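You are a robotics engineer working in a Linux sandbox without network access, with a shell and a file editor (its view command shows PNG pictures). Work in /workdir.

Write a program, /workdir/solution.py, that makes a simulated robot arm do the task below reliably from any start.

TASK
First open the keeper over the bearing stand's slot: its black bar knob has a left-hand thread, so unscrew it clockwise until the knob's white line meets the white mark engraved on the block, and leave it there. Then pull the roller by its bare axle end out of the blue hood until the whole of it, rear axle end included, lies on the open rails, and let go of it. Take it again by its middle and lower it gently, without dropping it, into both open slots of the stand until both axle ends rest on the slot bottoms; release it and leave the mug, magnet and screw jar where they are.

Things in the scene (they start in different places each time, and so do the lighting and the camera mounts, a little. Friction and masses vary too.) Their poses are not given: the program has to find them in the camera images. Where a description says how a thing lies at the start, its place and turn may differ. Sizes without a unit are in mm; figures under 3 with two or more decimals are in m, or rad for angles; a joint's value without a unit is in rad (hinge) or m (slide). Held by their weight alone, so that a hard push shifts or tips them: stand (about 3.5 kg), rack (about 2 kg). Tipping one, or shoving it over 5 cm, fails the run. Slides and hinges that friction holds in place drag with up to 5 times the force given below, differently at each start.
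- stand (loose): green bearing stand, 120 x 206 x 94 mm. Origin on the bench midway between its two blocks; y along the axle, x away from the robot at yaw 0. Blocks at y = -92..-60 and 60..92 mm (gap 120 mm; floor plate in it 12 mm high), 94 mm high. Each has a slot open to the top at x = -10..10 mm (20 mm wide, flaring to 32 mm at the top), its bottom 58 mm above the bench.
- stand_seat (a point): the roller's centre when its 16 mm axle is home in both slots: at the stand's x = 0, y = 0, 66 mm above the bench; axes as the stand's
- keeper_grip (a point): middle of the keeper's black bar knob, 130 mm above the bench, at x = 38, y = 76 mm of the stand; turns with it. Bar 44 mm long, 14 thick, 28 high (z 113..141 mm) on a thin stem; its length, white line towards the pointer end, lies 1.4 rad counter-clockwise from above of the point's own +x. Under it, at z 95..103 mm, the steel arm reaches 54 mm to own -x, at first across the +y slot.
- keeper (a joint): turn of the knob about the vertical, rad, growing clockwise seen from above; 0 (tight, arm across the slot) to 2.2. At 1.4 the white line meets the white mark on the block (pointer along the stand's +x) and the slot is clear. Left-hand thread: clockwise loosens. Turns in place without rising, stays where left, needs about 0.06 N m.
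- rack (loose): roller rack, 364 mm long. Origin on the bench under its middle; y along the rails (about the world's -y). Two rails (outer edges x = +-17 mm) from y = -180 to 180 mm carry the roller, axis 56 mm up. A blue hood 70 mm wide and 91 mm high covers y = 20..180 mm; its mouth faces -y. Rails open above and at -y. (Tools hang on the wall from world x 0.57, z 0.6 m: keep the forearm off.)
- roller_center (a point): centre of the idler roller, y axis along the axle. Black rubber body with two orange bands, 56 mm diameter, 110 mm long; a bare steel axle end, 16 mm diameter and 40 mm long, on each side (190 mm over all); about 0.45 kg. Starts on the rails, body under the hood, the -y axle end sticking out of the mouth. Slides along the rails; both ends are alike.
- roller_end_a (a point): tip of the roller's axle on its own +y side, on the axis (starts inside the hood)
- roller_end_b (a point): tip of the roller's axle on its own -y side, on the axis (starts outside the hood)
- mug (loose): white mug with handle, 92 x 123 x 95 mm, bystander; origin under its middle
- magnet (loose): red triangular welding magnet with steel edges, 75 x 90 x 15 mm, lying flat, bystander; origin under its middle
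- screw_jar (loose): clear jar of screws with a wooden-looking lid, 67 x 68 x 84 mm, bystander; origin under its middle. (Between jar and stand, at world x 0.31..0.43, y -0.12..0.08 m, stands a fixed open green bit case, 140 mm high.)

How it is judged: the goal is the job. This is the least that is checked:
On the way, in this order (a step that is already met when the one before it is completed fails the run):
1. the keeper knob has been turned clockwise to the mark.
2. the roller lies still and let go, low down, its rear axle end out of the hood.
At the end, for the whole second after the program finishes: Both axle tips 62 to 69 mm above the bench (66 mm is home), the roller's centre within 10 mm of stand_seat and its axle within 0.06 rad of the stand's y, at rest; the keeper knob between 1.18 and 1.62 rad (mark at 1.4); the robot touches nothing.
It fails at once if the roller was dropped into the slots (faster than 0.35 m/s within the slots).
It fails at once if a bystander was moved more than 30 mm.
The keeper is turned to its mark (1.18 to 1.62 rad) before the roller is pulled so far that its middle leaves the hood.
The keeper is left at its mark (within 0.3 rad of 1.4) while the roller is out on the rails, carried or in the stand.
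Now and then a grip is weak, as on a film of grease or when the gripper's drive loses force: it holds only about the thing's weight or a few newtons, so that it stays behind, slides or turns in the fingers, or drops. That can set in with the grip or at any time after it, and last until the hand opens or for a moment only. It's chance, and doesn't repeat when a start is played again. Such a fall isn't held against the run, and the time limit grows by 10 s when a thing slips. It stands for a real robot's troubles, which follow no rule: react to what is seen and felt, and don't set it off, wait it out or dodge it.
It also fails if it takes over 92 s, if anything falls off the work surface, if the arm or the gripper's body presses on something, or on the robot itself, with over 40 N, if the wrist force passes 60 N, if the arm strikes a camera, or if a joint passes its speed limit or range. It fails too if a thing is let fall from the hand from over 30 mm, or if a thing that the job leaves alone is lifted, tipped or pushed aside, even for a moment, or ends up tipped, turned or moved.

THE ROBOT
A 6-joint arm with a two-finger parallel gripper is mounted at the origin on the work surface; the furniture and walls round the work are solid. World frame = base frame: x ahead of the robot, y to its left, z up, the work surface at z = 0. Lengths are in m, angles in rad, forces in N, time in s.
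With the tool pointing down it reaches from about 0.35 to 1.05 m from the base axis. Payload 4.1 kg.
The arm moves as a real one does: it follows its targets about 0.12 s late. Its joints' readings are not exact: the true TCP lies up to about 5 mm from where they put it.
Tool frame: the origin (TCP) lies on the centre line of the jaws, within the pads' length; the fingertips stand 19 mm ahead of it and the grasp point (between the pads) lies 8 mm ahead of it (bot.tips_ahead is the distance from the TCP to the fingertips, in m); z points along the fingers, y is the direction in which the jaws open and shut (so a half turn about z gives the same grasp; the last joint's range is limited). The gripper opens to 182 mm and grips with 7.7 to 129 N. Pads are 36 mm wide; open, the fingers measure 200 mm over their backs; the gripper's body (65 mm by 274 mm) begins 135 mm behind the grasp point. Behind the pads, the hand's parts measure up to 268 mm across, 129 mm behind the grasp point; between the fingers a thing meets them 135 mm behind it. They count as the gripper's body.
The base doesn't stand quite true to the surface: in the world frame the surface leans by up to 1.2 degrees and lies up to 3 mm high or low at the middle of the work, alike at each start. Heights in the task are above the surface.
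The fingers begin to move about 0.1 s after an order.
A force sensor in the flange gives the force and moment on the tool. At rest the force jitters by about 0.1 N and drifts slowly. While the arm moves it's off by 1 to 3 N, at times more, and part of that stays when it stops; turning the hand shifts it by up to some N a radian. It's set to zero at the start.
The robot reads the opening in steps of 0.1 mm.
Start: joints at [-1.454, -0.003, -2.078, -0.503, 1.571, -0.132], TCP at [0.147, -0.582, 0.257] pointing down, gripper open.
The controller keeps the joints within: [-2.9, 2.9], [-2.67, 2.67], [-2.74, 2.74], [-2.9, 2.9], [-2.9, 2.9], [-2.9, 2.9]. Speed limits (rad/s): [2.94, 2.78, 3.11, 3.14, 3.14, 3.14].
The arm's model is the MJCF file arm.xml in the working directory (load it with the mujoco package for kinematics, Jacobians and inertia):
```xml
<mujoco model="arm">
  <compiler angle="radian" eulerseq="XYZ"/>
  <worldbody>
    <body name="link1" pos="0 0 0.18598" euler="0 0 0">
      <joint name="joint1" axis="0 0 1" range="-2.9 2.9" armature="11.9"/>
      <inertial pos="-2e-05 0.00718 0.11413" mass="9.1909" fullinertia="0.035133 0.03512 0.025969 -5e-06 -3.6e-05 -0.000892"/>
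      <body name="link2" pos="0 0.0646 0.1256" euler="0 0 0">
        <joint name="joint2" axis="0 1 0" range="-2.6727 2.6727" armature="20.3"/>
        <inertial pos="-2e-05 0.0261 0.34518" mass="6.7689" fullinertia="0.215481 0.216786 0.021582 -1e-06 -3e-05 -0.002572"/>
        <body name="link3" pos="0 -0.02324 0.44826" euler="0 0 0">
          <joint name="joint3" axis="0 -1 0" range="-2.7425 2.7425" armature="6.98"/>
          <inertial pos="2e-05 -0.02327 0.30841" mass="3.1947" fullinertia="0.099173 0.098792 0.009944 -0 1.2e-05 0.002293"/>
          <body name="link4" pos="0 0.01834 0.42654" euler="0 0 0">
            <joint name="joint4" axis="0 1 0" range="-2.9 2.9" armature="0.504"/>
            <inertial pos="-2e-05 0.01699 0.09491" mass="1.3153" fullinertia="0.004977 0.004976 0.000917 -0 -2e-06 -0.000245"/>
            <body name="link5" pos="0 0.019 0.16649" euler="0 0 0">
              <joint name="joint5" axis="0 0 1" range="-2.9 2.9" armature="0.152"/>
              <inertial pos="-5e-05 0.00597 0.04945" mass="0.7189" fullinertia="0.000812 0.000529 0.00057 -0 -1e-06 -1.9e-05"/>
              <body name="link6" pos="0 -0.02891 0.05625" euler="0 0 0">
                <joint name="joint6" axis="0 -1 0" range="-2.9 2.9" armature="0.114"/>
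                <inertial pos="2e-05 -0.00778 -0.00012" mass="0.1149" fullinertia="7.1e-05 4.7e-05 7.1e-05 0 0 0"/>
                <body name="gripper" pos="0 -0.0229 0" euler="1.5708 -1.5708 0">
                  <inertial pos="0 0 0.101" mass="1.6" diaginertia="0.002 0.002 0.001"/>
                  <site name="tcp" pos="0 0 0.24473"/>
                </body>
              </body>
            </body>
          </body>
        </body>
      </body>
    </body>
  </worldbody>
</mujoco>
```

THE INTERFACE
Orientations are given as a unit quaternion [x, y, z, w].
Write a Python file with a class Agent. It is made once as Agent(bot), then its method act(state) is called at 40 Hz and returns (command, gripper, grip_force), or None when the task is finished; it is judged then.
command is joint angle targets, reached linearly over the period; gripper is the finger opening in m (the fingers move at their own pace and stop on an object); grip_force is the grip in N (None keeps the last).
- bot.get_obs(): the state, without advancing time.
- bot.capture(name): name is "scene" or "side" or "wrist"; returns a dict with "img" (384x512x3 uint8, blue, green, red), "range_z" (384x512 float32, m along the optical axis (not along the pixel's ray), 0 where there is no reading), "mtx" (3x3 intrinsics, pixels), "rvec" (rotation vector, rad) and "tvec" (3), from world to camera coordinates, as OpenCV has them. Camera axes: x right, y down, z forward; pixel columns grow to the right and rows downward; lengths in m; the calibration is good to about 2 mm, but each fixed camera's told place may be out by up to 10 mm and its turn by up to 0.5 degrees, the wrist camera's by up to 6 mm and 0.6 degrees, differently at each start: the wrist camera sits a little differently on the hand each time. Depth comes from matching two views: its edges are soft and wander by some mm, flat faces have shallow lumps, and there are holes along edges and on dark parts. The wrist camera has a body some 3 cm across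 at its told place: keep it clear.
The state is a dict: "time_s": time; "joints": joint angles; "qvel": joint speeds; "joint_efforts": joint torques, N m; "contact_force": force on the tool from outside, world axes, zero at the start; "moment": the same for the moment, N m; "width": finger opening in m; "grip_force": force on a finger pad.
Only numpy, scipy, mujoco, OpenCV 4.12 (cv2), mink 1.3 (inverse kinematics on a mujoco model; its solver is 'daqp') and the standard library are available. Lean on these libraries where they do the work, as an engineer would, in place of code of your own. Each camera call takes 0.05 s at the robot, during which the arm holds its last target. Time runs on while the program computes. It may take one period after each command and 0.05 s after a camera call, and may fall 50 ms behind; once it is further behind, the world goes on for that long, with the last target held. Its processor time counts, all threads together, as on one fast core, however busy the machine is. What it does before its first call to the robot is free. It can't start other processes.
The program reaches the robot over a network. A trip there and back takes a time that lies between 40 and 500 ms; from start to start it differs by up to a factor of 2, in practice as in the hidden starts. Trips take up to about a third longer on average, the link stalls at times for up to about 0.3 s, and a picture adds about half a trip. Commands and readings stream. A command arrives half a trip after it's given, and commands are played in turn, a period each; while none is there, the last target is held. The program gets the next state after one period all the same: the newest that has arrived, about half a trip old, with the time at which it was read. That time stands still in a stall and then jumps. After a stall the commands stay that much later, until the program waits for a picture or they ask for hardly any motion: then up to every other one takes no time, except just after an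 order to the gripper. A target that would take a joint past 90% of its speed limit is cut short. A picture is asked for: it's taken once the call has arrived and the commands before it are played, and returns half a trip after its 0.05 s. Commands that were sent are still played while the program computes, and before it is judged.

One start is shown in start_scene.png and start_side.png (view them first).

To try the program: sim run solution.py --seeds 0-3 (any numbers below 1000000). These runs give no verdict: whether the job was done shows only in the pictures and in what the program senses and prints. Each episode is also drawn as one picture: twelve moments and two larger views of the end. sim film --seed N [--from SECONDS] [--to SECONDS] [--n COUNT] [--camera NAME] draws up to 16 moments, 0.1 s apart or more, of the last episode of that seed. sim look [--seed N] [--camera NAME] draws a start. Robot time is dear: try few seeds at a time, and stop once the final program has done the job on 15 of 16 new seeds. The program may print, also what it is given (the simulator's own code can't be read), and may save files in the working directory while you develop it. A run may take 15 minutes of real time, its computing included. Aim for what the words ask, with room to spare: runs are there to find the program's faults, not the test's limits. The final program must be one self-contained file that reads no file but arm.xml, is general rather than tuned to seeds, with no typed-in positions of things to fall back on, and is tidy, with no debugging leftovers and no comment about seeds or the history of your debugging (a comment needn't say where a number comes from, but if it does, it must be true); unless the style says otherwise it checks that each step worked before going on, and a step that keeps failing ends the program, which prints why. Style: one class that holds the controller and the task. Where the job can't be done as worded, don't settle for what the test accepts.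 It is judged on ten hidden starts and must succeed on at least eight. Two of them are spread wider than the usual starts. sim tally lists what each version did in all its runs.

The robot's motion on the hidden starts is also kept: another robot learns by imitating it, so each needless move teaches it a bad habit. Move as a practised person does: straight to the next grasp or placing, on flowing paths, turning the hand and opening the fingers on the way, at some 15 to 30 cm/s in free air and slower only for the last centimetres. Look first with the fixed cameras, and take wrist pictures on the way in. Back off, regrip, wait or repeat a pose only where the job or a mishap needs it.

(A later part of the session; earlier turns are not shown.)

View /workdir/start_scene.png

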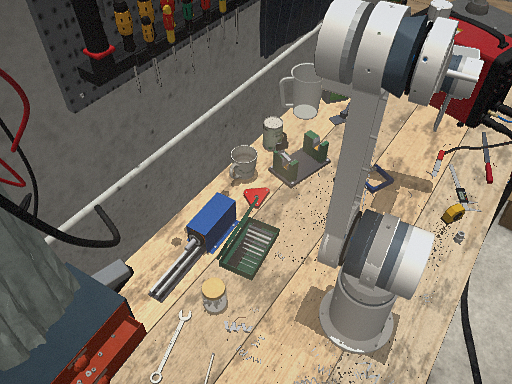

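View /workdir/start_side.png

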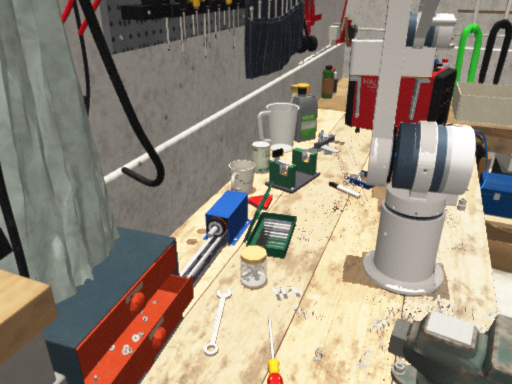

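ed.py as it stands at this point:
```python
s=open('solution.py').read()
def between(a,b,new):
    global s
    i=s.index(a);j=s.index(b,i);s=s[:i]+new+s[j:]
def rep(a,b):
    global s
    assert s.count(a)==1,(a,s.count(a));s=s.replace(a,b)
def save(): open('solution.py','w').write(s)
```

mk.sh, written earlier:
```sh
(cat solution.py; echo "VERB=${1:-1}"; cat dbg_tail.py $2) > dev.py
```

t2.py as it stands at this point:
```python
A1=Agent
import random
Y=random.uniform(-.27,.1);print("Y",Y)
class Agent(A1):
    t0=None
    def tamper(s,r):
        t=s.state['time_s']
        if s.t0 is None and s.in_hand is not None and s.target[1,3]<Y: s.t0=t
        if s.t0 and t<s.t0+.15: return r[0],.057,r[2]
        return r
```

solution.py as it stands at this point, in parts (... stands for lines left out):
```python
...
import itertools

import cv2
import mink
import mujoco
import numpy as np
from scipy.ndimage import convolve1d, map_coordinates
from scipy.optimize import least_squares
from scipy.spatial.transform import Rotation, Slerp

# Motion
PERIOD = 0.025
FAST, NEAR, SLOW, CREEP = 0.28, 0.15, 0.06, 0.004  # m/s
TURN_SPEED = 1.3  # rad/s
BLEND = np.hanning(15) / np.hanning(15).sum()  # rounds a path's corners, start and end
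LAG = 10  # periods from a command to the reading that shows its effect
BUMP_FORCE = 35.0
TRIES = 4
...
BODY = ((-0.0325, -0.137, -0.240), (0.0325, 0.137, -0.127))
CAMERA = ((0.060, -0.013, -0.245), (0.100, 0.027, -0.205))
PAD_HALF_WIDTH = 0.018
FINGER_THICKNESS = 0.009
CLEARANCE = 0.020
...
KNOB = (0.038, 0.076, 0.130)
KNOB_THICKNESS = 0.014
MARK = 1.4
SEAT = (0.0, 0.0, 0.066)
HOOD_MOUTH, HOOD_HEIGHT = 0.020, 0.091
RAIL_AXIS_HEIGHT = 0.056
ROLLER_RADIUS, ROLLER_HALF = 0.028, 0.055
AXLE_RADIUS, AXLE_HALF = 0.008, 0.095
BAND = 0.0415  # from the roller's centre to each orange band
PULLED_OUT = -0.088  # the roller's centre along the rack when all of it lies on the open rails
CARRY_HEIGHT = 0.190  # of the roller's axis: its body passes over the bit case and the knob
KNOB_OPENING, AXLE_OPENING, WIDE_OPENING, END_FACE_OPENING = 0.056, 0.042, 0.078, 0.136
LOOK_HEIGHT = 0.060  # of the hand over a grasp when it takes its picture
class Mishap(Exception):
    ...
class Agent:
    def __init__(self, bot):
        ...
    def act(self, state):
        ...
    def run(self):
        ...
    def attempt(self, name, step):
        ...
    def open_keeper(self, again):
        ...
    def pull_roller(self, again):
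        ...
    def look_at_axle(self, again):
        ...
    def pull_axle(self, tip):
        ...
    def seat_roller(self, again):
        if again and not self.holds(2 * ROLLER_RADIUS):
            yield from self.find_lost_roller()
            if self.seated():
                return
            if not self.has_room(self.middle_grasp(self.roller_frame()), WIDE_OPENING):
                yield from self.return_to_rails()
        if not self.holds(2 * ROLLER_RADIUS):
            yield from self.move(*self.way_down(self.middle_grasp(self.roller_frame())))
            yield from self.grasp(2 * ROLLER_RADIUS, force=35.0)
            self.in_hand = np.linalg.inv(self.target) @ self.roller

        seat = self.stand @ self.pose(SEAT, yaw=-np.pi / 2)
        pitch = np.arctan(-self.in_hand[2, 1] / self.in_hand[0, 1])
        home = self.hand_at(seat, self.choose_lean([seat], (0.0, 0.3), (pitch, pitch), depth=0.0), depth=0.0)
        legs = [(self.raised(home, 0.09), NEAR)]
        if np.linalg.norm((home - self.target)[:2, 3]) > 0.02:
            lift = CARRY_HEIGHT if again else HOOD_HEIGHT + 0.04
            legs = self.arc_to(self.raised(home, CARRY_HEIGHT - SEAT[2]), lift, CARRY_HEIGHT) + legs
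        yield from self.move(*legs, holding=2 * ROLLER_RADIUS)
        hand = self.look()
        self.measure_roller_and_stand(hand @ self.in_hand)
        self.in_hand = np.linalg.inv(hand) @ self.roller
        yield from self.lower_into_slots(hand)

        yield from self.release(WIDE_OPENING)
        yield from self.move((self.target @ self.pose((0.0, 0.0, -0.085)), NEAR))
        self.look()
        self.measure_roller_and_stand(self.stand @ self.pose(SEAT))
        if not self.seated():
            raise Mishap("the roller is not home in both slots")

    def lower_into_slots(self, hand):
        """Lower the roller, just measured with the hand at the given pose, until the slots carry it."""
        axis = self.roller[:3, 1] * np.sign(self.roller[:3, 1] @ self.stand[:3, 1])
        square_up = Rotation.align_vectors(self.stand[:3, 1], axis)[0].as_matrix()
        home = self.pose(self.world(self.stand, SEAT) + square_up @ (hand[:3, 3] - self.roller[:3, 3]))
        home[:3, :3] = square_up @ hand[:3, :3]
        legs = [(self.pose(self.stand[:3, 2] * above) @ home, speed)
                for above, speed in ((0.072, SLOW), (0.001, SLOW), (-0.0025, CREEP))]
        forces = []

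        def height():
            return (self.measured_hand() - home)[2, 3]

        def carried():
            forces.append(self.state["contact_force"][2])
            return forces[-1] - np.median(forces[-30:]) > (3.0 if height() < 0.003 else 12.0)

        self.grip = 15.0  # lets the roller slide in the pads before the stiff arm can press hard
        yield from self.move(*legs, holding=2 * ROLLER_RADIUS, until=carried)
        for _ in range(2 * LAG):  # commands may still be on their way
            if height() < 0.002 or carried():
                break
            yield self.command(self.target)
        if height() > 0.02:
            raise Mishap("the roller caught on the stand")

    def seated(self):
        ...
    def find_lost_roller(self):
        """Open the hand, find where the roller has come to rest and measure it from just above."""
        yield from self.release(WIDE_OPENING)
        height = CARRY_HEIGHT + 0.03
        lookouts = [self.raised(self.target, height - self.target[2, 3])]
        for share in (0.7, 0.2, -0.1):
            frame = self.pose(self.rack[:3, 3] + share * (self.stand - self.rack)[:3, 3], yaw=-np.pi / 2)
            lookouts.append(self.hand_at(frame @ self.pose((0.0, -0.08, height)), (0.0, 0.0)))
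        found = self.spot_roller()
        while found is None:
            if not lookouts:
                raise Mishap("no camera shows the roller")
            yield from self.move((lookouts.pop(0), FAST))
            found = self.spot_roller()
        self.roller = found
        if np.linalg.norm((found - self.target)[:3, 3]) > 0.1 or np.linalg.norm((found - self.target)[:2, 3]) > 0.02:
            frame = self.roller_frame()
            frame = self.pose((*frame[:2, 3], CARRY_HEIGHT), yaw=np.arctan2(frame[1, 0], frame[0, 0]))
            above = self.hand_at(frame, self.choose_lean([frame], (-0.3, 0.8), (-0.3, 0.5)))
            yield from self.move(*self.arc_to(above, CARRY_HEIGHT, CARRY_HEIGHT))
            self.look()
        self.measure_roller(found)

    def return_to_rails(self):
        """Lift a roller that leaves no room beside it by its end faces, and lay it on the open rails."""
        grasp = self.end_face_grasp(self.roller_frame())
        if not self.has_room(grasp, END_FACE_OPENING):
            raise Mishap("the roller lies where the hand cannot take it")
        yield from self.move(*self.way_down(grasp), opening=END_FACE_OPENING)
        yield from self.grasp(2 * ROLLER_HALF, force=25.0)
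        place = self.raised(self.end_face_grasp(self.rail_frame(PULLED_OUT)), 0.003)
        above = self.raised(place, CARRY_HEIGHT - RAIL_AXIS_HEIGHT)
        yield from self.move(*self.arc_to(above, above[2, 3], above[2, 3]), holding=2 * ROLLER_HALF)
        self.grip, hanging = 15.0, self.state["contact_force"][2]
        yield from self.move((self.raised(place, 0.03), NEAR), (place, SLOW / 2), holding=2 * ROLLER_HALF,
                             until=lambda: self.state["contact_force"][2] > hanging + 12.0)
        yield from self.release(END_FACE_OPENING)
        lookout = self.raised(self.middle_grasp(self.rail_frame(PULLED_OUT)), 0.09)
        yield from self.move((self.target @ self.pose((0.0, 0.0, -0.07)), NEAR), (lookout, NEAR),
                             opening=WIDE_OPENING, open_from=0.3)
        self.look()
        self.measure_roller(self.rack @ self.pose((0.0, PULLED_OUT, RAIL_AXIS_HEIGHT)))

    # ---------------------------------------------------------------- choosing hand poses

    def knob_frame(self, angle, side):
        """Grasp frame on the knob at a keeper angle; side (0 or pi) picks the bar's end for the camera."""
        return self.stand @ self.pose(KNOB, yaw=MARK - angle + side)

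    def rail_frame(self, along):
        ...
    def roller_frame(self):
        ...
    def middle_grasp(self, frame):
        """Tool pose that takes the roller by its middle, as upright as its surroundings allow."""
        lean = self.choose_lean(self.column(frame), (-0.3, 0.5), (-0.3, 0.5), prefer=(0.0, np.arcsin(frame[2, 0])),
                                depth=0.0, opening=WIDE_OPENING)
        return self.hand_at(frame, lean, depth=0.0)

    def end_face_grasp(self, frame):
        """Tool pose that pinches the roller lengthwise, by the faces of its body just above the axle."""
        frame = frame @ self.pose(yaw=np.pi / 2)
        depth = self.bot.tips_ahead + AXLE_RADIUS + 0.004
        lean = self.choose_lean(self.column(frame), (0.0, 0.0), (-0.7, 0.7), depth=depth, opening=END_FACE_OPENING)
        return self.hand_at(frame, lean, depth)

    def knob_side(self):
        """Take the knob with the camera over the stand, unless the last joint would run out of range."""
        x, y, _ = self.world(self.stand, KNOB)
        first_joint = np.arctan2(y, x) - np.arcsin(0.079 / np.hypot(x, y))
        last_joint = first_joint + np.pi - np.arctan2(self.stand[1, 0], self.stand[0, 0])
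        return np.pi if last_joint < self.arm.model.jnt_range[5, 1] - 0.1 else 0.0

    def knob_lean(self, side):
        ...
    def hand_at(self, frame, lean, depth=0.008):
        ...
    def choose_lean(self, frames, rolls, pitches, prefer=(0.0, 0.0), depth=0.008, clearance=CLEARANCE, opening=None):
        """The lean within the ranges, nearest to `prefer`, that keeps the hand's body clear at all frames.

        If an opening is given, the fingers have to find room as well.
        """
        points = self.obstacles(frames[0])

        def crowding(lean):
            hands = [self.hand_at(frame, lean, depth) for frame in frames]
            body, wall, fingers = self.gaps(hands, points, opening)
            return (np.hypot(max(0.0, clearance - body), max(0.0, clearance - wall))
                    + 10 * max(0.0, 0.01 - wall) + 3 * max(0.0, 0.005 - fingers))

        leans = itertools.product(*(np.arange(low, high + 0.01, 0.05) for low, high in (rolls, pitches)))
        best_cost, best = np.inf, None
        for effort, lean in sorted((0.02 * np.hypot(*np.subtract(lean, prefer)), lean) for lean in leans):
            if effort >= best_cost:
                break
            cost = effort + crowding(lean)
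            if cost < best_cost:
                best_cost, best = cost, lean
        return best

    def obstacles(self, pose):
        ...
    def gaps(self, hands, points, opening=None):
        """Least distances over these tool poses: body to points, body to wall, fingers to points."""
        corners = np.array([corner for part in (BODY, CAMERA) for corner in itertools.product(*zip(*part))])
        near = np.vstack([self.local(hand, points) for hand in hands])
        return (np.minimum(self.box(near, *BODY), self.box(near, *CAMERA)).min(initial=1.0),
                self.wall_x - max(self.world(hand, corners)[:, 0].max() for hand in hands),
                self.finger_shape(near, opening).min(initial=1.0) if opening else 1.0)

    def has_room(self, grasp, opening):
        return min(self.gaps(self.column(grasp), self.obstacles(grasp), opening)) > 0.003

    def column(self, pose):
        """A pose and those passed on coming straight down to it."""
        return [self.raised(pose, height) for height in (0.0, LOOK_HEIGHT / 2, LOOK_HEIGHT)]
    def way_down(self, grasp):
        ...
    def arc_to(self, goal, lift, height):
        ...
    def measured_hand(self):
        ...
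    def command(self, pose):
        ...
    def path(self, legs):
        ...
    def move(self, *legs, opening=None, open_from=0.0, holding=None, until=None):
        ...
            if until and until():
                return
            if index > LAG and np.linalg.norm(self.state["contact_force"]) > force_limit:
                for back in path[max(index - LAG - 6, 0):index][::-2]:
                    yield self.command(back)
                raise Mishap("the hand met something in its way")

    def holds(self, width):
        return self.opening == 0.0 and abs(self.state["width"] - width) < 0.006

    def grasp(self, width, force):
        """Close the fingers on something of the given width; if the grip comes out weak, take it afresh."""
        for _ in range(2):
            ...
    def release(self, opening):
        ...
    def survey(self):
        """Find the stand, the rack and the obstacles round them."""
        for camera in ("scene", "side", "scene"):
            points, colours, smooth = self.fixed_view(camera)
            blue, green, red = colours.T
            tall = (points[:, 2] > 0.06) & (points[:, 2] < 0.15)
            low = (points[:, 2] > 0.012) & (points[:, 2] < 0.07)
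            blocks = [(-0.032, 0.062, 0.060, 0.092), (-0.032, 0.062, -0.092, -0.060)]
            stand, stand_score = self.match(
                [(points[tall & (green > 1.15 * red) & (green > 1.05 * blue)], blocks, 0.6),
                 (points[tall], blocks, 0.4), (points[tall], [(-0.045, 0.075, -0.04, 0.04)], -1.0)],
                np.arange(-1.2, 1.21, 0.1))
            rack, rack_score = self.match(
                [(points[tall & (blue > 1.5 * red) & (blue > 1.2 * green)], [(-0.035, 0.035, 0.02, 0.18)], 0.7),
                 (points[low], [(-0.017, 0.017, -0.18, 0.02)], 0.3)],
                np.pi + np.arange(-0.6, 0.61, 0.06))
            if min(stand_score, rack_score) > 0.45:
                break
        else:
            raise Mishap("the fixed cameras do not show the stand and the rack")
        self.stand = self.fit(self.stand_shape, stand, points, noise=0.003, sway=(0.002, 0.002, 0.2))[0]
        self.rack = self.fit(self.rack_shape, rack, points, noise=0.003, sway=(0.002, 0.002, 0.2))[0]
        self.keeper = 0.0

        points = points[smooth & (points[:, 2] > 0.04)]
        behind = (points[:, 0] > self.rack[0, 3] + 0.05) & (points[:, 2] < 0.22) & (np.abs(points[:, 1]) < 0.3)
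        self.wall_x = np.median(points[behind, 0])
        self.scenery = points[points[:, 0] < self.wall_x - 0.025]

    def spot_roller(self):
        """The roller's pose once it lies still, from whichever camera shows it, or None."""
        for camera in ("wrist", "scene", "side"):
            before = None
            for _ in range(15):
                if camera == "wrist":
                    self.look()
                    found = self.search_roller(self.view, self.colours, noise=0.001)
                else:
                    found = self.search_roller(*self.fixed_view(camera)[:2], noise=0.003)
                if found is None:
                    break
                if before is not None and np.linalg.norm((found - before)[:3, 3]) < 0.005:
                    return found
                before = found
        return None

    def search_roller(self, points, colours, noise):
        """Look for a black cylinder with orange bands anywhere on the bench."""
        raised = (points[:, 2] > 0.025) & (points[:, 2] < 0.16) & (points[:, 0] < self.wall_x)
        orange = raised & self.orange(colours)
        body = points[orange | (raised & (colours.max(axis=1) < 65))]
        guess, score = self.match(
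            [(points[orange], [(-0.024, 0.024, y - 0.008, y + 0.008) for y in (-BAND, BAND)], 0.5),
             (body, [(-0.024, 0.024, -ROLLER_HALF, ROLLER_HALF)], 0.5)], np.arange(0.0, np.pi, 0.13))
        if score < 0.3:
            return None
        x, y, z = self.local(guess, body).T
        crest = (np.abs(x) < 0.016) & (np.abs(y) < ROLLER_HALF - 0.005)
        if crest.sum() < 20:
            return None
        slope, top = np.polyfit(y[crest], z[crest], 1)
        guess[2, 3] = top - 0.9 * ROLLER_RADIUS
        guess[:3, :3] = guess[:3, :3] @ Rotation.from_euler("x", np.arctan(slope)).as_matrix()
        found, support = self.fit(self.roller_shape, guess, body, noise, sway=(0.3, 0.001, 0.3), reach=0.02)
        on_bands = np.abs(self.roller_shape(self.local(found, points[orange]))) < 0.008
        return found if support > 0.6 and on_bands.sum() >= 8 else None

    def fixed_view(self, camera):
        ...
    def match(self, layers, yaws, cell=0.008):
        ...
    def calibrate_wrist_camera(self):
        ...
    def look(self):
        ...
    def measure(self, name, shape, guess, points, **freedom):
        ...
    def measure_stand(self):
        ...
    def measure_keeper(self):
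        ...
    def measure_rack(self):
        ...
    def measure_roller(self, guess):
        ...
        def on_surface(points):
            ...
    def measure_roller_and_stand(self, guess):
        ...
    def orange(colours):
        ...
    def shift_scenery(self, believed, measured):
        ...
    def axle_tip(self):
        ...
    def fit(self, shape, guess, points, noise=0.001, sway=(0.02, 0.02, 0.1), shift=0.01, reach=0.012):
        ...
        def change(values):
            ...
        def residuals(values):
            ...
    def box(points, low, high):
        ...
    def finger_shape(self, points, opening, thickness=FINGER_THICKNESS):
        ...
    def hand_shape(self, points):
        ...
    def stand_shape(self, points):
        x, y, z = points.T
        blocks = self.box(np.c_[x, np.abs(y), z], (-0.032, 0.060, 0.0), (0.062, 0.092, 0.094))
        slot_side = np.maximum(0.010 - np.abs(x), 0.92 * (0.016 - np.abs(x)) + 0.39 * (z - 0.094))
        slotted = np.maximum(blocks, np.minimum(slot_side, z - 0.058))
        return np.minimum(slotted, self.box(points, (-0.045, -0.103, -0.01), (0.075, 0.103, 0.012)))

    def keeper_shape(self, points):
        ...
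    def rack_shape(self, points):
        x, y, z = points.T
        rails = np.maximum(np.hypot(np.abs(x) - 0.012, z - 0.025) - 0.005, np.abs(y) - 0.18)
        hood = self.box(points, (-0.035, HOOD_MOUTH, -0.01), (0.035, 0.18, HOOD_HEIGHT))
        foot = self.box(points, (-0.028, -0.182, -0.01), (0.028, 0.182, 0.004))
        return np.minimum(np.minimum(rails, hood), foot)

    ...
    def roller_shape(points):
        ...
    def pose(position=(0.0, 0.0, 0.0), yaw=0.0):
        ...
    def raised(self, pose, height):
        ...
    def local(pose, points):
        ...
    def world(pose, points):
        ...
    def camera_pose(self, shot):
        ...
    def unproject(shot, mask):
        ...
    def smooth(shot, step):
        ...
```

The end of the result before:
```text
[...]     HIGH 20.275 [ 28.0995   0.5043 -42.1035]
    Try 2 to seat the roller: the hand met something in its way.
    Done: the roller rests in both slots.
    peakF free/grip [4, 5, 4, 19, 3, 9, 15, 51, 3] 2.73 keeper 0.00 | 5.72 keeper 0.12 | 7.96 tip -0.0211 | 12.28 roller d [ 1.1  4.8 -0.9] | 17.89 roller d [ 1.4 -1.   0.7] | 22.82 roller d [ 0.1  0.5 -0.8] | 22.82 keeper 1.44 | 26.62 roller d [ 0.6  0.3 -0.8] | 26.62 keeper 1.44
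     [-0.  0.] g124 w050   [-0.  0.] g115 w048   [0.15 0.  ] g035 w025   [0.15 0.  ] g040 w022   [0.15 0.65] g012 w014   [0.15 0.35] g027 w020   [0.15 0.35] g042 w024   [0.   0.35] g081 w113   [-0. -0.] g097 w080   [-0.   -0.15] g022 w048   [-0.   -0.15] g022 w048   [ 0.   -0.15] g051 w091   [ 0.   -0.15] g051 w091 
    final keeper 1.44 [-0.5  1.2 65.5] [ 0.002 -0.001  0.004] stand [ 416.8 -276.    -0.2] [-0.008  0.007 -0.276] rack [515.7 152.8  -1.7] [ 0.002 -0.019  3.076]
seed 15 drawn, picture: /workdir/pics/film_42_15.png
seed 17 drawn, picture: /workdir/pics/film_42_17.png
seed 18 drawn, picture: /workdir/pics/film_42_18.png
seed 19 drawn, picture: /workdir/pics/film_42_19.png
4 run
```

```bash
cd /workdir; for f in r2623_3415 r2992_3343 r2905_3355 r2717_3421; do awk '$1>7.5' data/$f.txt | cut -c1-110 | head -26; echo; echo; done; i=0; for a in "15 15 18.7" "17 15 17.35" "18 16 24" "19 15.5 21"; do set -- $a; sim film --seed $1 --from $2 --to $3 --n 8 --camera wrist >/dev/null; cp $(ls -t pics/part* | head -1) p$i.png; i=$((i+1)); done; python -c "
import cv2,numpy as np;cv2.imwrite('o1.png',np.vstack([cv2.imread(f'p{i}.png') for i in range(4)]))"
```

View /workdir/o1.png

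```text
7.96 rack_shape [514.5 117.2  -2.4] [ 0.003 -0.011  3.102] d [ 1.2 -9.2 -1.2] sup 0.97 cpu 0.016
7.96 tip -0.0225
7.96 lean [0.15 0.  ] gap 0.046 wall 0.024 (0.658) cpu 0.001
7.96 lean [0.2 0.5] gap 0.026 wall 0.025 (0.658) cpu 0.036
11.23 lean [ 0.15 -0.  ] gap 0.024 wall 0.021 (0.658) cpu 0.019
12.46 roller_shape [519.  193.2  53.1] [ 0.001 -0.011  3.115] d [-1.   2.9 -0.2] sup 1.00 cpu 0.008
12.46 roller d [-1.   4.  -0.2]
12.46 lean [ 0.15 -0.  ] gap 0.028 wall 0.022 (0.658) cpu 0.021
13.62 lean [ 0. -0.] gap 0.065 wall 0.114 (0.658) cpu 0.001
15.88 match 0.4442308
15.88 roller_shape [518.9   3.1 116.2] [-0.018 -0.011 -0.104] d [24.4 -8.5 11.1] sup 0.96 cpu 0.005
15.98 match 0.41153848
15.98 roller_shape [524.    2.8 116.4] [-0.009 -0.001 -0.089] d [15.  -6.7  4.4] sup 0.96 cpu 0.007
16.11 match 0.36923078
16.11 roller_shape [399.7 -87.3  71.5] [-1.438 -0.309 -0.304] d [-18.8  -8.1  -5.3] sup 0.62 cpu 0.013
16.11 match 1.0
16.11 roller_shape [430.9 460.5  56.2] [ 0.156  0.001 -0.006] d [ 0.9  6.3 -9.1] sup 0.61 cpu 0.004
16.11 match 1.0
16.11 roller_shape [420.  456.9  79.3] [-0.041 -0.    -0.01 ] d [-8.2  3.3 12.3] sup 0.55 cpu 0.005
16.11 match 1.0
16.11 roller_shape [444.2 442.1  54.7] [ 0.167 -0.007  0.113] d [ 6.6  1.  -3.1] sup 0.79 cpu 0.003
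16.11 match 0.9939759
16.11 roller_shape [444.2 443.1  55.4] [0.175 0.007 0.082] d [ 0.6 13.9 -2.9] sup 0.82 cpu 0.005
16.11 lean [ 0.5 -0.1] gap 0.021 wall 0.158 (0.658) cpu 0.103


8.17 rack_shape [536.7 146.3  -3.7] [ 0.002 -0.016 -3.098] d [-3.2  0.  -3.9] sup 0.97 cpu 0.012
8.17 tip -0.0297
8.17 lean [0.25 0.  ] gap 0.029 wall 0.021 (0.661) cpu 0.006
8.17 lean [0.25 0.65] gap 0.012 wall 0.013 (0.661) cpu 0.049
11.18 lean [0.35 0.35] gap 0.031 wall 0.029 (0.661) cpu 0.220
12.43 roller_shape [536.6 224.1  51.7] [-0.001 -0.016 -3.115] d [-2.3  4.9 -0.3] sup 1.00 cpu 0.008
12.43 roller d [-2.3  4.5 -0.3]
12.43 lean [0.35 0.3 ] gap 0.033 wall 0.032 (0.661) cpu 0.208
13.82 lean [0.  0.3] gap 0.068 wall 0.093 (0.661) cpu 0.000
16.35 match 0.54230773
16.35 roller_shape [634.   47.2  23.1] [-0.004  0.    -0.016] d [ 2.7 -2.8 -1.4] sup 1.00 cpu 0.004
16.46 match 0.55
16.46 roller_shape [634.1  47.   22.9] [-0.006 -0.    -0.018] d [ 2.5 -3.6 -1.4] sup 1.00 cpu 0.003
16.46 lean [ 0.8 -0. ] gap 0.072 wall 0.027 (0.661) cpu 0.037


8.13 rack_shape [514.  149.4  -2.4] [ 0.002 -0.014  3.125] d [ 1.8 -0.7 -0.7] sup 0.97 cpu 0.014
8.13 tip -0.0285
8.13 lean [0.15 0.  ] gap 0.039 wall 0.025 (0.658) cpu 0.004
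8.13 lean [0.15 0.65] gap 0.018 wall 0.019 (0.658) cpu 0.060
11.30 lean [0.15 0.3 ] gap 0.033 wall 0.023 (0.658) cpu 0.128
12.49 roller_shape [514.4 226.5  52.8] [ 0.004 -0.014  3.126] d [ 1.6  6.2 -0.6] sup 1.00 cpu 0.004
12.49 roller d [ 1.6  6.  -0.6]
12.49 lean [0.1  0.25] gap 0.037 wall 0.020 (0.658) cpu 0.079
13.77 lean [0.   0.25] gap 0.072 wall 0.095 (0.658) cpu 0.000
16.18 match 0.85
16.18 roller_shape [459.4   1.6  25.3] [-0.002 -0.001  0.103] d [ 4.9 -2.3 -0.5] sup 0.94 cpu 0.005
16.29 match 0.9
16.29 roller_shape [459.3   1.7  25.3] [-0.    -0.002  0.112] d [ 4.8 -3.5 -0.4] sup 0.94 cpu 0.004
16.29 lean [-0. -0.] gap 0.062 wall 0.059 (0.658) cpu 0.000
17.00 roller_shape [459.3   1.5  25.8] [-0.002 -0.002  0.115] d [-0.  -0.2  0.5] sup 0.77 cpu 0.004
17.00 roller d [-0.   0.7  0.5]
17.00 lean [-0.1 -0. ] gap 0.020 wall 0.036 (0.658) cpu 0.067
17.00 lean [0. 0.] gap 0.056 wall 0.151 (0.658) cpu 0.000
19.88 lean [ 0.   -0.35] gap -0.006 wall 0.161 (0.658) cpu 0.025


7.96 rack_shape [516.6 158.   -1.8] [ 0.002 -0.019  3.076] d [-3.4 -1.7 -2.6] sup 0.97 cpu 0.022
7.96 tip -0.0211
7.96 lean [0.15 0.  ] gap 0.040 wall 0.022 (0.661) cpu 0.004
7.96 lean [0.15 0.65] gap 0.012 wall 0.014 (0.661) cpu 0.064
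11.03 lean [0.15 0.35] gap 0.027 wall 0.020 (0.661) cpu 0.190
12.28 roller_shape [522.1 241.4  53.2] [ 0.003 -0.019  3.085] d [ 1.1  4.2 -0.9] sup 1.00 cpu 0.004
12.28 roller d [ 1.1  4.8 -0.9]
12.28 lean [0.15 0.35] gap 0.042 wall 0.024 (0.661) cpu 0.159
13.62 lean [0.   0.35] gap 0.081 wall 0.113 (0.661) cpu 0.000
16.69 match 0.6109438
16.69 roller_shape [ 482.7 -123.6   25.9] [0.012 0.001 2.099] d [-1.8 -3.1 -1.4] sup 0.96 cpu 0.003
16.80 match 0.6558735
16.80 roller_shape [ 482.6 -123.1   25.8] [0.013 0.001 2.108] d [-2.2 -4.3 -1.5] sup 0.96 cpu 0.005
16.80 lean [-0. -0.] gap 0.097 wall 0.080 (0.661) cpu 0.002
17.89 roller_shape [ 483.8 -120.7   26.5] [0.009 0.001 2.106] d [ 1.4 -2.3  0.7] sup 0.97 cpu 0.004
17.89 roller d [ 1.4 -1.   0.7]
17.89 lean [-0.   -0.15] gap 0.022 wall 0.048 (0.661) cpu 0.008
17.89 lean [-0.   -0.15] gap 0.022 wall 0.048 (0.661) cpu 0.009
19.80 lean [ 0.   -0.15] gap 0.051 wall 0.091 (0.661) cpu 0.001
20.48 lean [ 0.   -0.15] gap 0.051 wall 0.091 (0.661) cpu 0.000
22.82 roller_shape [ 419.2 -266.5  158.2] [ 0.039 -0.005  2.881] d [ 0.1 -0.7 -0.9] sup 1.00 cpu 0.004
22.82 roller d [ 0.1  0.5 -0.8]
22.82 stand_shape [ 416.1 -274.6    0.2] [-0.004  0.006 -0.267] d [-0.6 -3.8  0.4] sup 0.98 cpu 0.008
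22.82 keeper 1.44
26.62 roller_shape [ 418.2 -270.9   65.3] [-0.006  0.006 -0.272] d [ 0.6  3.9 -0.8] sup 0.87 cpu 0.008
26.62 roller d [ 0.6  0.3 -0.8]
```

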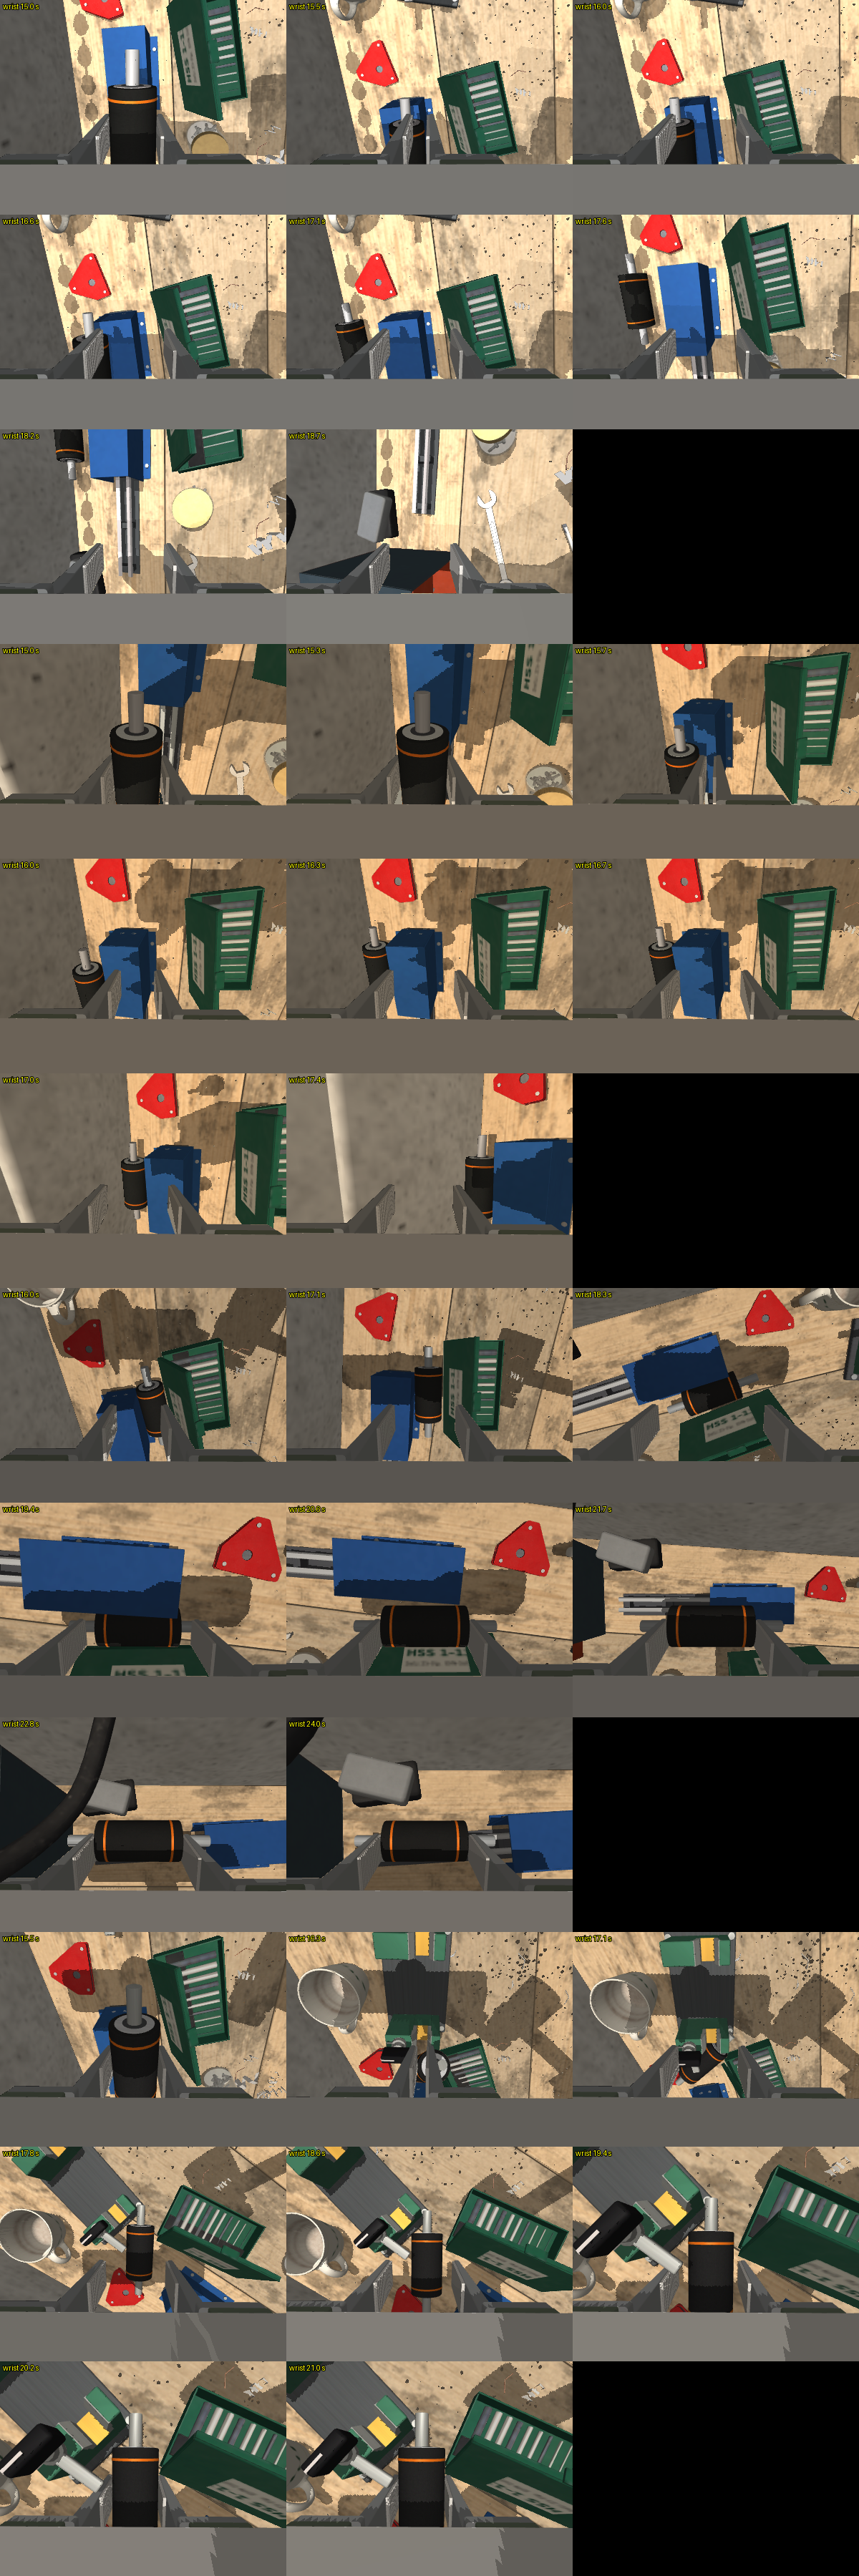

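```bash
cd /workdir; python - <<'E'
from ed import *
rep('''        raised = (points[:, 2] > 0.025) & (points[:, 2] < 0.16) & (points[:, 0] < self.wall_x)
''','''        x, y, z = points.T
        raised = (z > 0.025) & (z < 0.16) & (x < self.wall_x) & (y < self.rack[1, 3] + 0.2)
''')
rep("anywhere on the bench","on the bench, up to the rails' end")
rep("(body, [(-0.024, 0.024, -ROLLER_HALF, ROLLER_HALF)], 0.5)], np","(body, [(-0.024, 0.024, -ROLLER_HALF, ROLLER_HALF)], 0.5),\n             (points[orange], [(-0.024, 0.024, -0.02, 0.02)], -1.0)], np")
rep("support > 0.6 and on_bands","support > 0.85 and on_bands")
between('        for camera in ("wrist", "scene", "side"):','    def search_roller','''        for camera, noise in (("wrist", 0.001), ("scene", 0.003), ("side", 0.003)):
            before = None
            for _ in range(25):
                if camera == "wrist":
                    self.look()
                    found = self.search_roller(self.view, self.colours, noise)
                else:
                    found = self.search_roller(*self.fixed_view(camera)[:2], noise)
                if found is None:
                    break
                if before is not None and np.hypot(*self.local(found, before[:3, 3])[::2]) < noise:
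                    return found
                before = found
        return None

''')
rep('''            frame = self.pose((*frame[:2, 3], CARRY_HEIGHT), yaw=np.arctan2(frame[1, 0], frame[0, 0]))
''','''            place = (min(found[0, 3], self.wall_x - 0.1), found[1, 3], CARRY_HEIGHT)
            frame = self.pose(place, yaw=np.arctan2(frame[1, 0], frame[0, 0]))
''')
rep("(-0.3, 0.8)","(-0.3, 0.5)")
between("    def return_to_rails","    # ---------------------------------------------------------------- choosing",'''    def move_into_the_open(self):
        """Lift a roller that leaves no room beside it by its end faces, and lay it on free bench."""
        grasp = self.end_face_grasp(self.roller_frame())
        if not self.has_room(grasp, END_FACE_OPENING):
            raise Mishap("the roller lies where the hand cannot take it")
        over = self.raised(grasp, CARRY_HEIGHT - grasp[2, 3])
        yield from self.move(*self.arc_to(over, CARRY_HEIGHT, CARRY_HEIGHT), (self.raised(grasp, 0.08), NEAR),
                             (grasp, SLOW), opening=END_FACE_OPENING, open_from=0.3)
        yield from self.grasp(2 * ROLLER_HALF, force=25.0)
        place = self.raised(self.end_face_grasp(self.pose(self.free_spot(), yaw=np.pi)), -0.006)
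        over = self.raised(place, CARRY_HEIGHT - ROLLER_RADIUS)
        yield from self.move(*self.arc_to(over, over[2, 3], over[2, 3]), (self.raised(place, 0.025), NEAR),
                             holding=2 * ROLLER_HALF)
        self.grip = LIGHT_GRIP
        forces = []
        yield from self.move((place, 0.015), holding=2 * ROLLER_HALF, until=lambda: self.unloading(forces) > 6.0)

''')
rep('''        if again and not self.holds(2 * ROLLER_RADIUS):''','''        if again and self.holds(2 * ROLLER_HALF):
            raise Mishap("the hand is stuck with the roller held by its end faces")
        if again and not self.holds(2 * ROLLER_RADIUS):''')
rep('''                yield from self.return_to_rails()
''','''                yield from self.move_into_the_open()
                yield from self.find_lost_roller()
''')
rep('''        yield from self.release(WIDE_OPENING)
        height = CARRY''','''        yield from self.release(END_FACE_OPENING if self.holds(2 * ROLLER_HALF) else WIDE_OPENING)
        height = CARRY''')
rep('''        if np.linalg.norm((found - self.target)[:3, 3]) > 0.1 or np.linalg.norm((found - self.target)[:2, 3]) > 0.02:
            frame = self.roller_frame()
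''','''        frame = self.roller_frame()
        lined_up = (np.abs(self.local(frame, self.target[:3, 3])) < (0.02, 0.015, 0.1)).all()
        if not lined_up or abs(frame[:3, 0] @ self.target[:3, 1]) > 0.1:
''')
rep("self.arc_to(above, CARRY_HEIGHT, CARRY_HEIGHT))","self.arc_to(above, CARRY_HEIGHT, CARRY_HEIGHT), opening=WIDE_OPENING, open_from=0.5)")
rep('''            forces.append(self.state["contact_force"][2])
            return forces[-1] - np.median(forces[-30:]) > (''','''            return self.unloading(forces) > (''')
rep("self.grip = 15.0  # lets the roller slide in the pads before the stiff arm can press hard","self.grip = LIGHT_GRIP")
rep("TRIES = 4","LIGHT_GRIP = 15.0  # for setting down: the roller slides in the pads before the stiff arm can press hard\nTRIES = 4")
rep('''    def holds(self''','''    def unloading(self, history):
        """How far the upward force on the hand exceeds its recent values, which are kept in `history`."""
        history.append(self.state["contact_force"][2])
        return history[-1] - np.median(history[-30:])

    def holds(self''')
rep('''    def knob_side(self):''','''    def free_spot(self):
        """Where the roller's centre can lie on the bench, near the stand and with nothing round it."""
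        radius, bearing = np.mgrid[0.4:0.5:4j, -1.2:0.8:40j].reshape(2, -1)
        spots = np.c_[radius * np.cos(bearing), radius * np.sin(bearing)]
        room = KDTree(self.scenery[:, :2]).query(spots, k=[5])[0][:, 0]
        best = np.argmax(np.minimum(room, 0.13) - 0.05 * np.linalg.norm(spots - self.stand[:2, 3], axis=1))
        return (*spots[best], self.stand[2, 3] + ROLLER_RADIUS)

    def knob_side(self):''')
rep("from scipy.spatial.transform","from scipy.spatial import KDTree\nfrom scipy.spatial.transform")
rep("smooth & (points[:, 2] > 0.04)","smooth & (points[:, 2] > 0.018)")
between("        corners = np.array([corner","    def has_room",'''        parts = [BODY, CAMERA]
        if opening:
            back = opening / 2 + FINGER_THICKNESS
            parts.append(((-PAD_HALF_WIDTH, -back, 0.0), (PAD_HALF_WIDTH, back, self.bot.tips_ahead)))
        corners = np.array([corner for part in parts for corner in itertools.product(*zip(*part))])
        near = np.vstack([self.local(hand, points) for hand in hands])
        return (np.minimum(self.box(near, *BODY), self.box(near, *CAMERA)).min(initial=1.0),
                self.wall_x - max(self.world(hand, corners)[:, 0].max() for hand in hands),
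                self.finger_shape(near, opening).min(initial=1.0) if opening else 1.0)

''')
rep("        leans = itertools.product(*(np.arange(low, high + 0.01, 0.05)","        step = 0.1 if opening else 0.05\n        leans = itertools.product(*(np.arange(low, high + 0.01, step)")
rep("max(0.0, clearance - wall))","1.5 * max(0.0, clearance - wall))");rep("0.01 - wall","0.012 - wall")
save()
E
sed -i 's/^Y=.*/YS={2623:.044,2992:.097,2905:.021}/; s/s.target\[1,3\]<Y:/s.target[1,3]<YS.get(int(s.shots[0]["tvec"][0]*1e4),-.08):/' t2.py; sh mk.sh 0 t2.py; sim run dev.py --seeds 15,17,18,20;  for f in r2623_3415 r2992_3343 r2905_3355; do awk '$1>14.5' data/$f.txt | grep -v match| cut -c1-110 | tail -16; echo; echo; done
```

```text
seed 15: ran (24.28 s, 0.72 s of it while the program computed)
  peaks (forces smoothed over 0.04 s; joint_speed as a share of its limit): {'wrist_N': 17.39, 'joint_speed': 0.52}
  printed:
    r2623_3415
    Try 1 to seat the roller: the roller slipped out of the fingers.
    Try 2 to seat the roller: the arm cannot follow the path.
    Try 3 to seat the roller: the hand is stuck with the roller held by its end faces.
    Try 4 to seat the roller: the hand is stuck with the roller held by its end faces.
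    Giving up: could not seat the roller in 4 tries.
    peakF free/grip [3, 23, 6, 16, 4, 9, 5, 20] 2.35 keeper 0.00 | 5.36 keeper 0.16 | 7.96 tip -0.0225 | 12.47 roller d [-1.   4.1 -0.2] | 17.56 roller d [ 6.2  0.7 -0.5]
     [-0.  0.] g125 w060   [-0.  0.] g121 w067   [0.1  0.05] g088 w020   [0.15 0.  ] g046 w024   [0.2 0.5] g026 w025   [0.2 0. ] g025 w028   [0.2 0. ] g029 w029   [0. 0.] g065 w114   [ 0.4 -0. ] g050 w025   [0.5 0. ] gap -0.022 wall -0.035   [ 0.  -0.7] g028 w100   [ 0. -0.] g079 w270 
    final keeper 1.36 [122.8 392.2  29.4] [ 0.002 -0.011  0.289] stand [ 400.6 -343.9   -0.5] [-0.008  0.009 -0.299] rack [514.1 108.   -2.4] [ 0.003 -0.011  3.102]
seed 17: ran (40.3 s, 0.97 s of it while the program computed)
  peaks (forces smoothed over 0.04 s; joint_speed as a share of its limit): {'wrist_N': 17.26, 'joint_speed': 0.51}
  printed:
    r2992_3343
    Try 1 to seat the roller: the roller slipped out of the fingers.
    Done: the roller rests in both slots.
    peakF free/grip [3, 21, 7, 13, 4, 8, 4, 19, 4, 13, 3] 2.43 keeper 0.00 | 5.48 keeper 0.06 | 8.13 tip -0.0298 | 12.18 roller d [-2.2  3.8 -0.5] | 17.57 roller d [ 0.4 -8.6 -1.8] | 30.65 roller d [0.3 0.1 0.1] | 35.52 roller d [ 0.1 -0.  -0.7] | 35.52 keeper 1.36 | 38.98 roller d [ 1.2 -0.2 -0.2] | 38.98 keeper 1.36
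     [-0.  0.] g125 w043   [-0.  0.] g108 w039   [0.25 0.  ] g035 w024   [ 0.25 -0.05] g024 w021   [0.3  0.65] g008 w018   [0.3 0.4] g024 w020   [0.3 0.4] g049 w021   [0.  0.4] g061 w094   [ 0.4 -0. ] g143 w025   [0.5 0. ] gap -0.022 wall -0.034   [ 0.  -0.4] g035 w055   [ 0. -0.] g088 w249   [-0. -0.] g238 w328   [0. 0.] g097 w326   [0. 0.] g065 w087 
    final keeper 1.36 [ 1.  -1.1 65.8] [ 0.001  0.001 -0.001] stand [ 431.2 -366.1   -1.8] [-0.008  0.007 -0.106] rack [537.6 139.8  -3.6] [ 0.002 -0.019 -3.102]
seed 18: ran (25.27 s, 0.88 s of it while the program computed)
  peaks (forces smoothed over 0.04 s; joint_speed as a share of its limit): {'wrist_N': 20.17, 'joint_speed': 0.7}
  printed:
    r2905_3355
    Try 1 to seat the roller: the roller slipped out of the fingers.
    Try 2 to seat the roller: the arm cannot follow the path.
    Try 3 to seat the roller: the hand is stuck with the roller held by its end faces.
    Try 4 to seat the roller: the hand is stuck with the roller held by its end faces.
    Giving up: could not seat the roller in 4 tries.
    peakF free/grip [4, 11, 5, 21, 4, 7, 5, 15] 2.58 keeper 0.00 | 5.54 keeper 0.26 | 8.16 tip -0.0285 | 12.43 roller d [ 1.9  5.6 -0.6] | 18.42 roller d [0.8 1.4 1.1]
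     [-0.  0.] g085 w038   [-0.  0.] g072 w042   [0.1 0. ] g037 w020   [0.15 0.  ] g041 w023   [0.2  0.65] g017 w022   [0.2 0.3] g039 w028   [0.2 0.3] g043 w031   [0.  0.3] g070 w094   [ 0.4 -0. ] g045 w026   [0.5 0. ] gap -0.021 wall -0.035   [ 0.  -0.7] g030 w100   [ 0. -0.] g071 w237 
    final keeper 1.36 [ 96.8 402.9  26.3] [-0.003 -0.01   0.269] stand [ 429.5 -379.5   -1.3] [-0.001  0.01  -0.274] rack [511.7 144.2  -2.7] [ 0.002 -0.018  3.105]
seed 20: stopped at 27.09 s: the force at the wrist passed 60 N (27.09 s, 0.69 s of it while the program computed)
  peaks (forces smoothed over 0.04 s; joint_speed as a share of its limit): {'wrist_N': 62.02, 'joint_speed': 0.41}
  printed:
    r2873_3425
    Try 1 to seat the roller: the roller slipped out of the fingers.
    Try 2 to seat the roller: the arm cannot follow the path.
    Try 3 to seat the roller: the arm cannot follow the path.
    HIGH 26.95 [-5.7545 13.8542 31.7756]
seed 15 drawn, picture: /workdir/pics/film_46_15.png
seed 17 drawn, picture: /workdir/pics/film_46_17.png
seed 18 drawn, picture: /workdir/pics/film_46_18.png
seed 20 drawn, picture: /workdir/pics/film_46_20.png
4 run
15.87 roller_shape [399.8 -86.9  71.1] [-1.373 -0.285 -0.281] d [-19.9   0.3  -3.6] sup 0.62 cpu 0.008
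15.87 roller_shape [546.1   8.3 118.2] [-0.036 -0.011 -0.107] d [ 9.1 -1.3  5.1] sup 0.99 cpu 0.003
15.87 roller_shape [581.9   9.3  59.9] [-0.123 -0.004 -0.036] d [12.7  6.5  2.4] sup 0.88 cpu 0.004
15.87 roller_shape [627.8  -6.9  26.5] [-0.048  0.002  0.037] d [ 5.5 -1.6  0.1] sup 1.00 cpu 0.000
15.87 roller_shape [627.5  -6.   25.4] [-0.042  0.001  0.029] d [5.4 2.2 0.4] sup 1.00 cpu 0.000
15.87 lean [ 0.4 -0. ] gap 0.050 wall 0.025 (0.658) cpu 0.012
17.56 roller_shape [633.7  -4.3  24.8] [-0.002  0.    -0.01 ] d [ 6.2  1.5 -0.5] sup 1.00 cpu 0.004
17.56 roller d [ 6.2  0.7 -0.5]
17.56 lean [0.5 0. ] gap -0.022 wall -0.035 (0.658) cpu 0.024
17.56 lean [ 0.  -0.7] gap 0.028 wall 0.100 (0.658) cpu 0.004
21.21 lean [ 0. -0.] gap 0.079 wall 0.270 (0.658) cpu 0.000


27.71 roller_shape [ 283.5 -322.3   26.9] [0.006 0.    1.44 ] d [9.2 1.2 5.2] sup 1.00 cpu 0.005
27.87 roller_shape [ 281.4 -320.3   27.1] [0.011 0.    1.435] d [9.7 3.1 6.2] sup 1.00 cpu 0.004
28.03 roller_shape [ 281.4 -320.2   27. ] [0.01  0.    1.436] d [9.5 3.2 6. ] sup 1.00 cpu 0.006
28.03 lean [-0. -0.] gap 0.238 wall 0.328 (0.660) cpu 0.000
30.65 roller_shape [ 281.3 -319.9   27.1] [0.009 0.    1.44 ] d [0.3 0.2 0.1] sup 0.99 cpu 0.000
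30.65 roller d [0.3 0.1 0.1]
30.65 lean [0. 0.] gap 0.097 wall 0.326 (0.660) cpu 0.000
32.55 lean [0. 0.] gap 0.065 wall 0.087 (0.660) cpu 0.000
35.52 roller_shape [ 430.1 -363.4  154.9] [ 0.007 -0.014  3.03 ] d [ 0.1 -0.1 -0.7] sup 1.00 cpu 0.004
35.52 roller d [ 0.1 -0.  -0.7]
35.52 stand_shape [ 430.9 -366.9   -1.7] [-0.007  0.007 -0.1  ] d [ 0.9 -1.7 -0.1] sup 0.98 cpu 0.012
35.52 keeper 1.36
38.98 roller_shape [ 433.  -362.8   64. ] [-0.007  0.007 -0.106] d [ 1.2  3.9 -0.2] sup 0.91 cpu 0.004
38.98 roller d [ 1.2 -0.2 -0.2]
38.98 stand_shape [ 431.2 -366.1   -1.8] [-0.008  0.007 -0.106] d [ 0.2  0.9 -0. ] sup 0.99 cpu 0.004
38.98 keeper 1.36


16.09 roller_shape [515.9 -17.1 115.4] [-0.005 -0.    -0.016] d [12.3  3.   3.2] sup 0.99 cpu 0.003
16.26 roller_shape [524.  -17.4 115.4] [-0.011 -0.    -0.019] d [12.6 -4.6  3.5] sup 1.00 cpu 0.005
16.42 roller_shape [530.7 -17.5 115.3] [-0.011  0.    -0.017] d [13.   4.1  4.3] sup 0.99 cpu 0.004
16.57 roller_shape [537.2 -17.4 115.3] [-0.01   0.    -0.017] d [12.5 -2.1  4.9] sup 1.00 cpu 0.006
16.73 roller_shape [542.6 -17.4 115.2] [-0.006  0.001 -0.017] d [12.1  4.4  6.1] sup 1.00 cpu 0.006
16.90 roller_shape [547.7 -17.5 115.1] [-0.002  0.001 -0.021] d [12.7  5.9  8.1] sup 1.00 cpu 0.006
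17.07 roller_shape [557.3 -17.8 113.7] [-0.004  0.001 -0.017] d [13.5 -0.4 12.2] sup 0.98 cpu 0.006
17.23 roller_shape [593.1 -18.3  32.6] [ 0.002  0.    -3.134] d [-4.3  4.6 -1.2] sup 1.00 cpu 0.001
17.39 roller_shape [631.2 -19.3  22.6] [-0.006 -0.    -0.013] d [-2.5 -3.5 -1.4] sup 1.00 cpu 0.003
17.56 roller_shape [631.1 -19.3  22.6] [-0.004 -0.    -0.009] d [-3.4 -4.2 -1.5] sup 1.00 cpu 0.004
17.56 lean [ 0.4 -0. ] gap 0.045 wall 0.026 (0.656) cpu 0.014
18.42 roller_shape [631.9 -18.   23.7] [-0.001 -0.    -0.004] d [0.8 1.2 1.1] sup 1.00 cpu 0.004
18.42 roller d [0.8 1.4 1.1]
18.42 lean [0.5 0. ] gap -0.021 wall -0.035 (0.656) cpu 0.022
18.42 lean [ 0.  -0.7] gap 0.030 wall 0.100 (0.656) cpu 0.004
22.12 lean [ 0. -0.] gap 0.071 wall 0.237 (0.656) cpu 0.004
```

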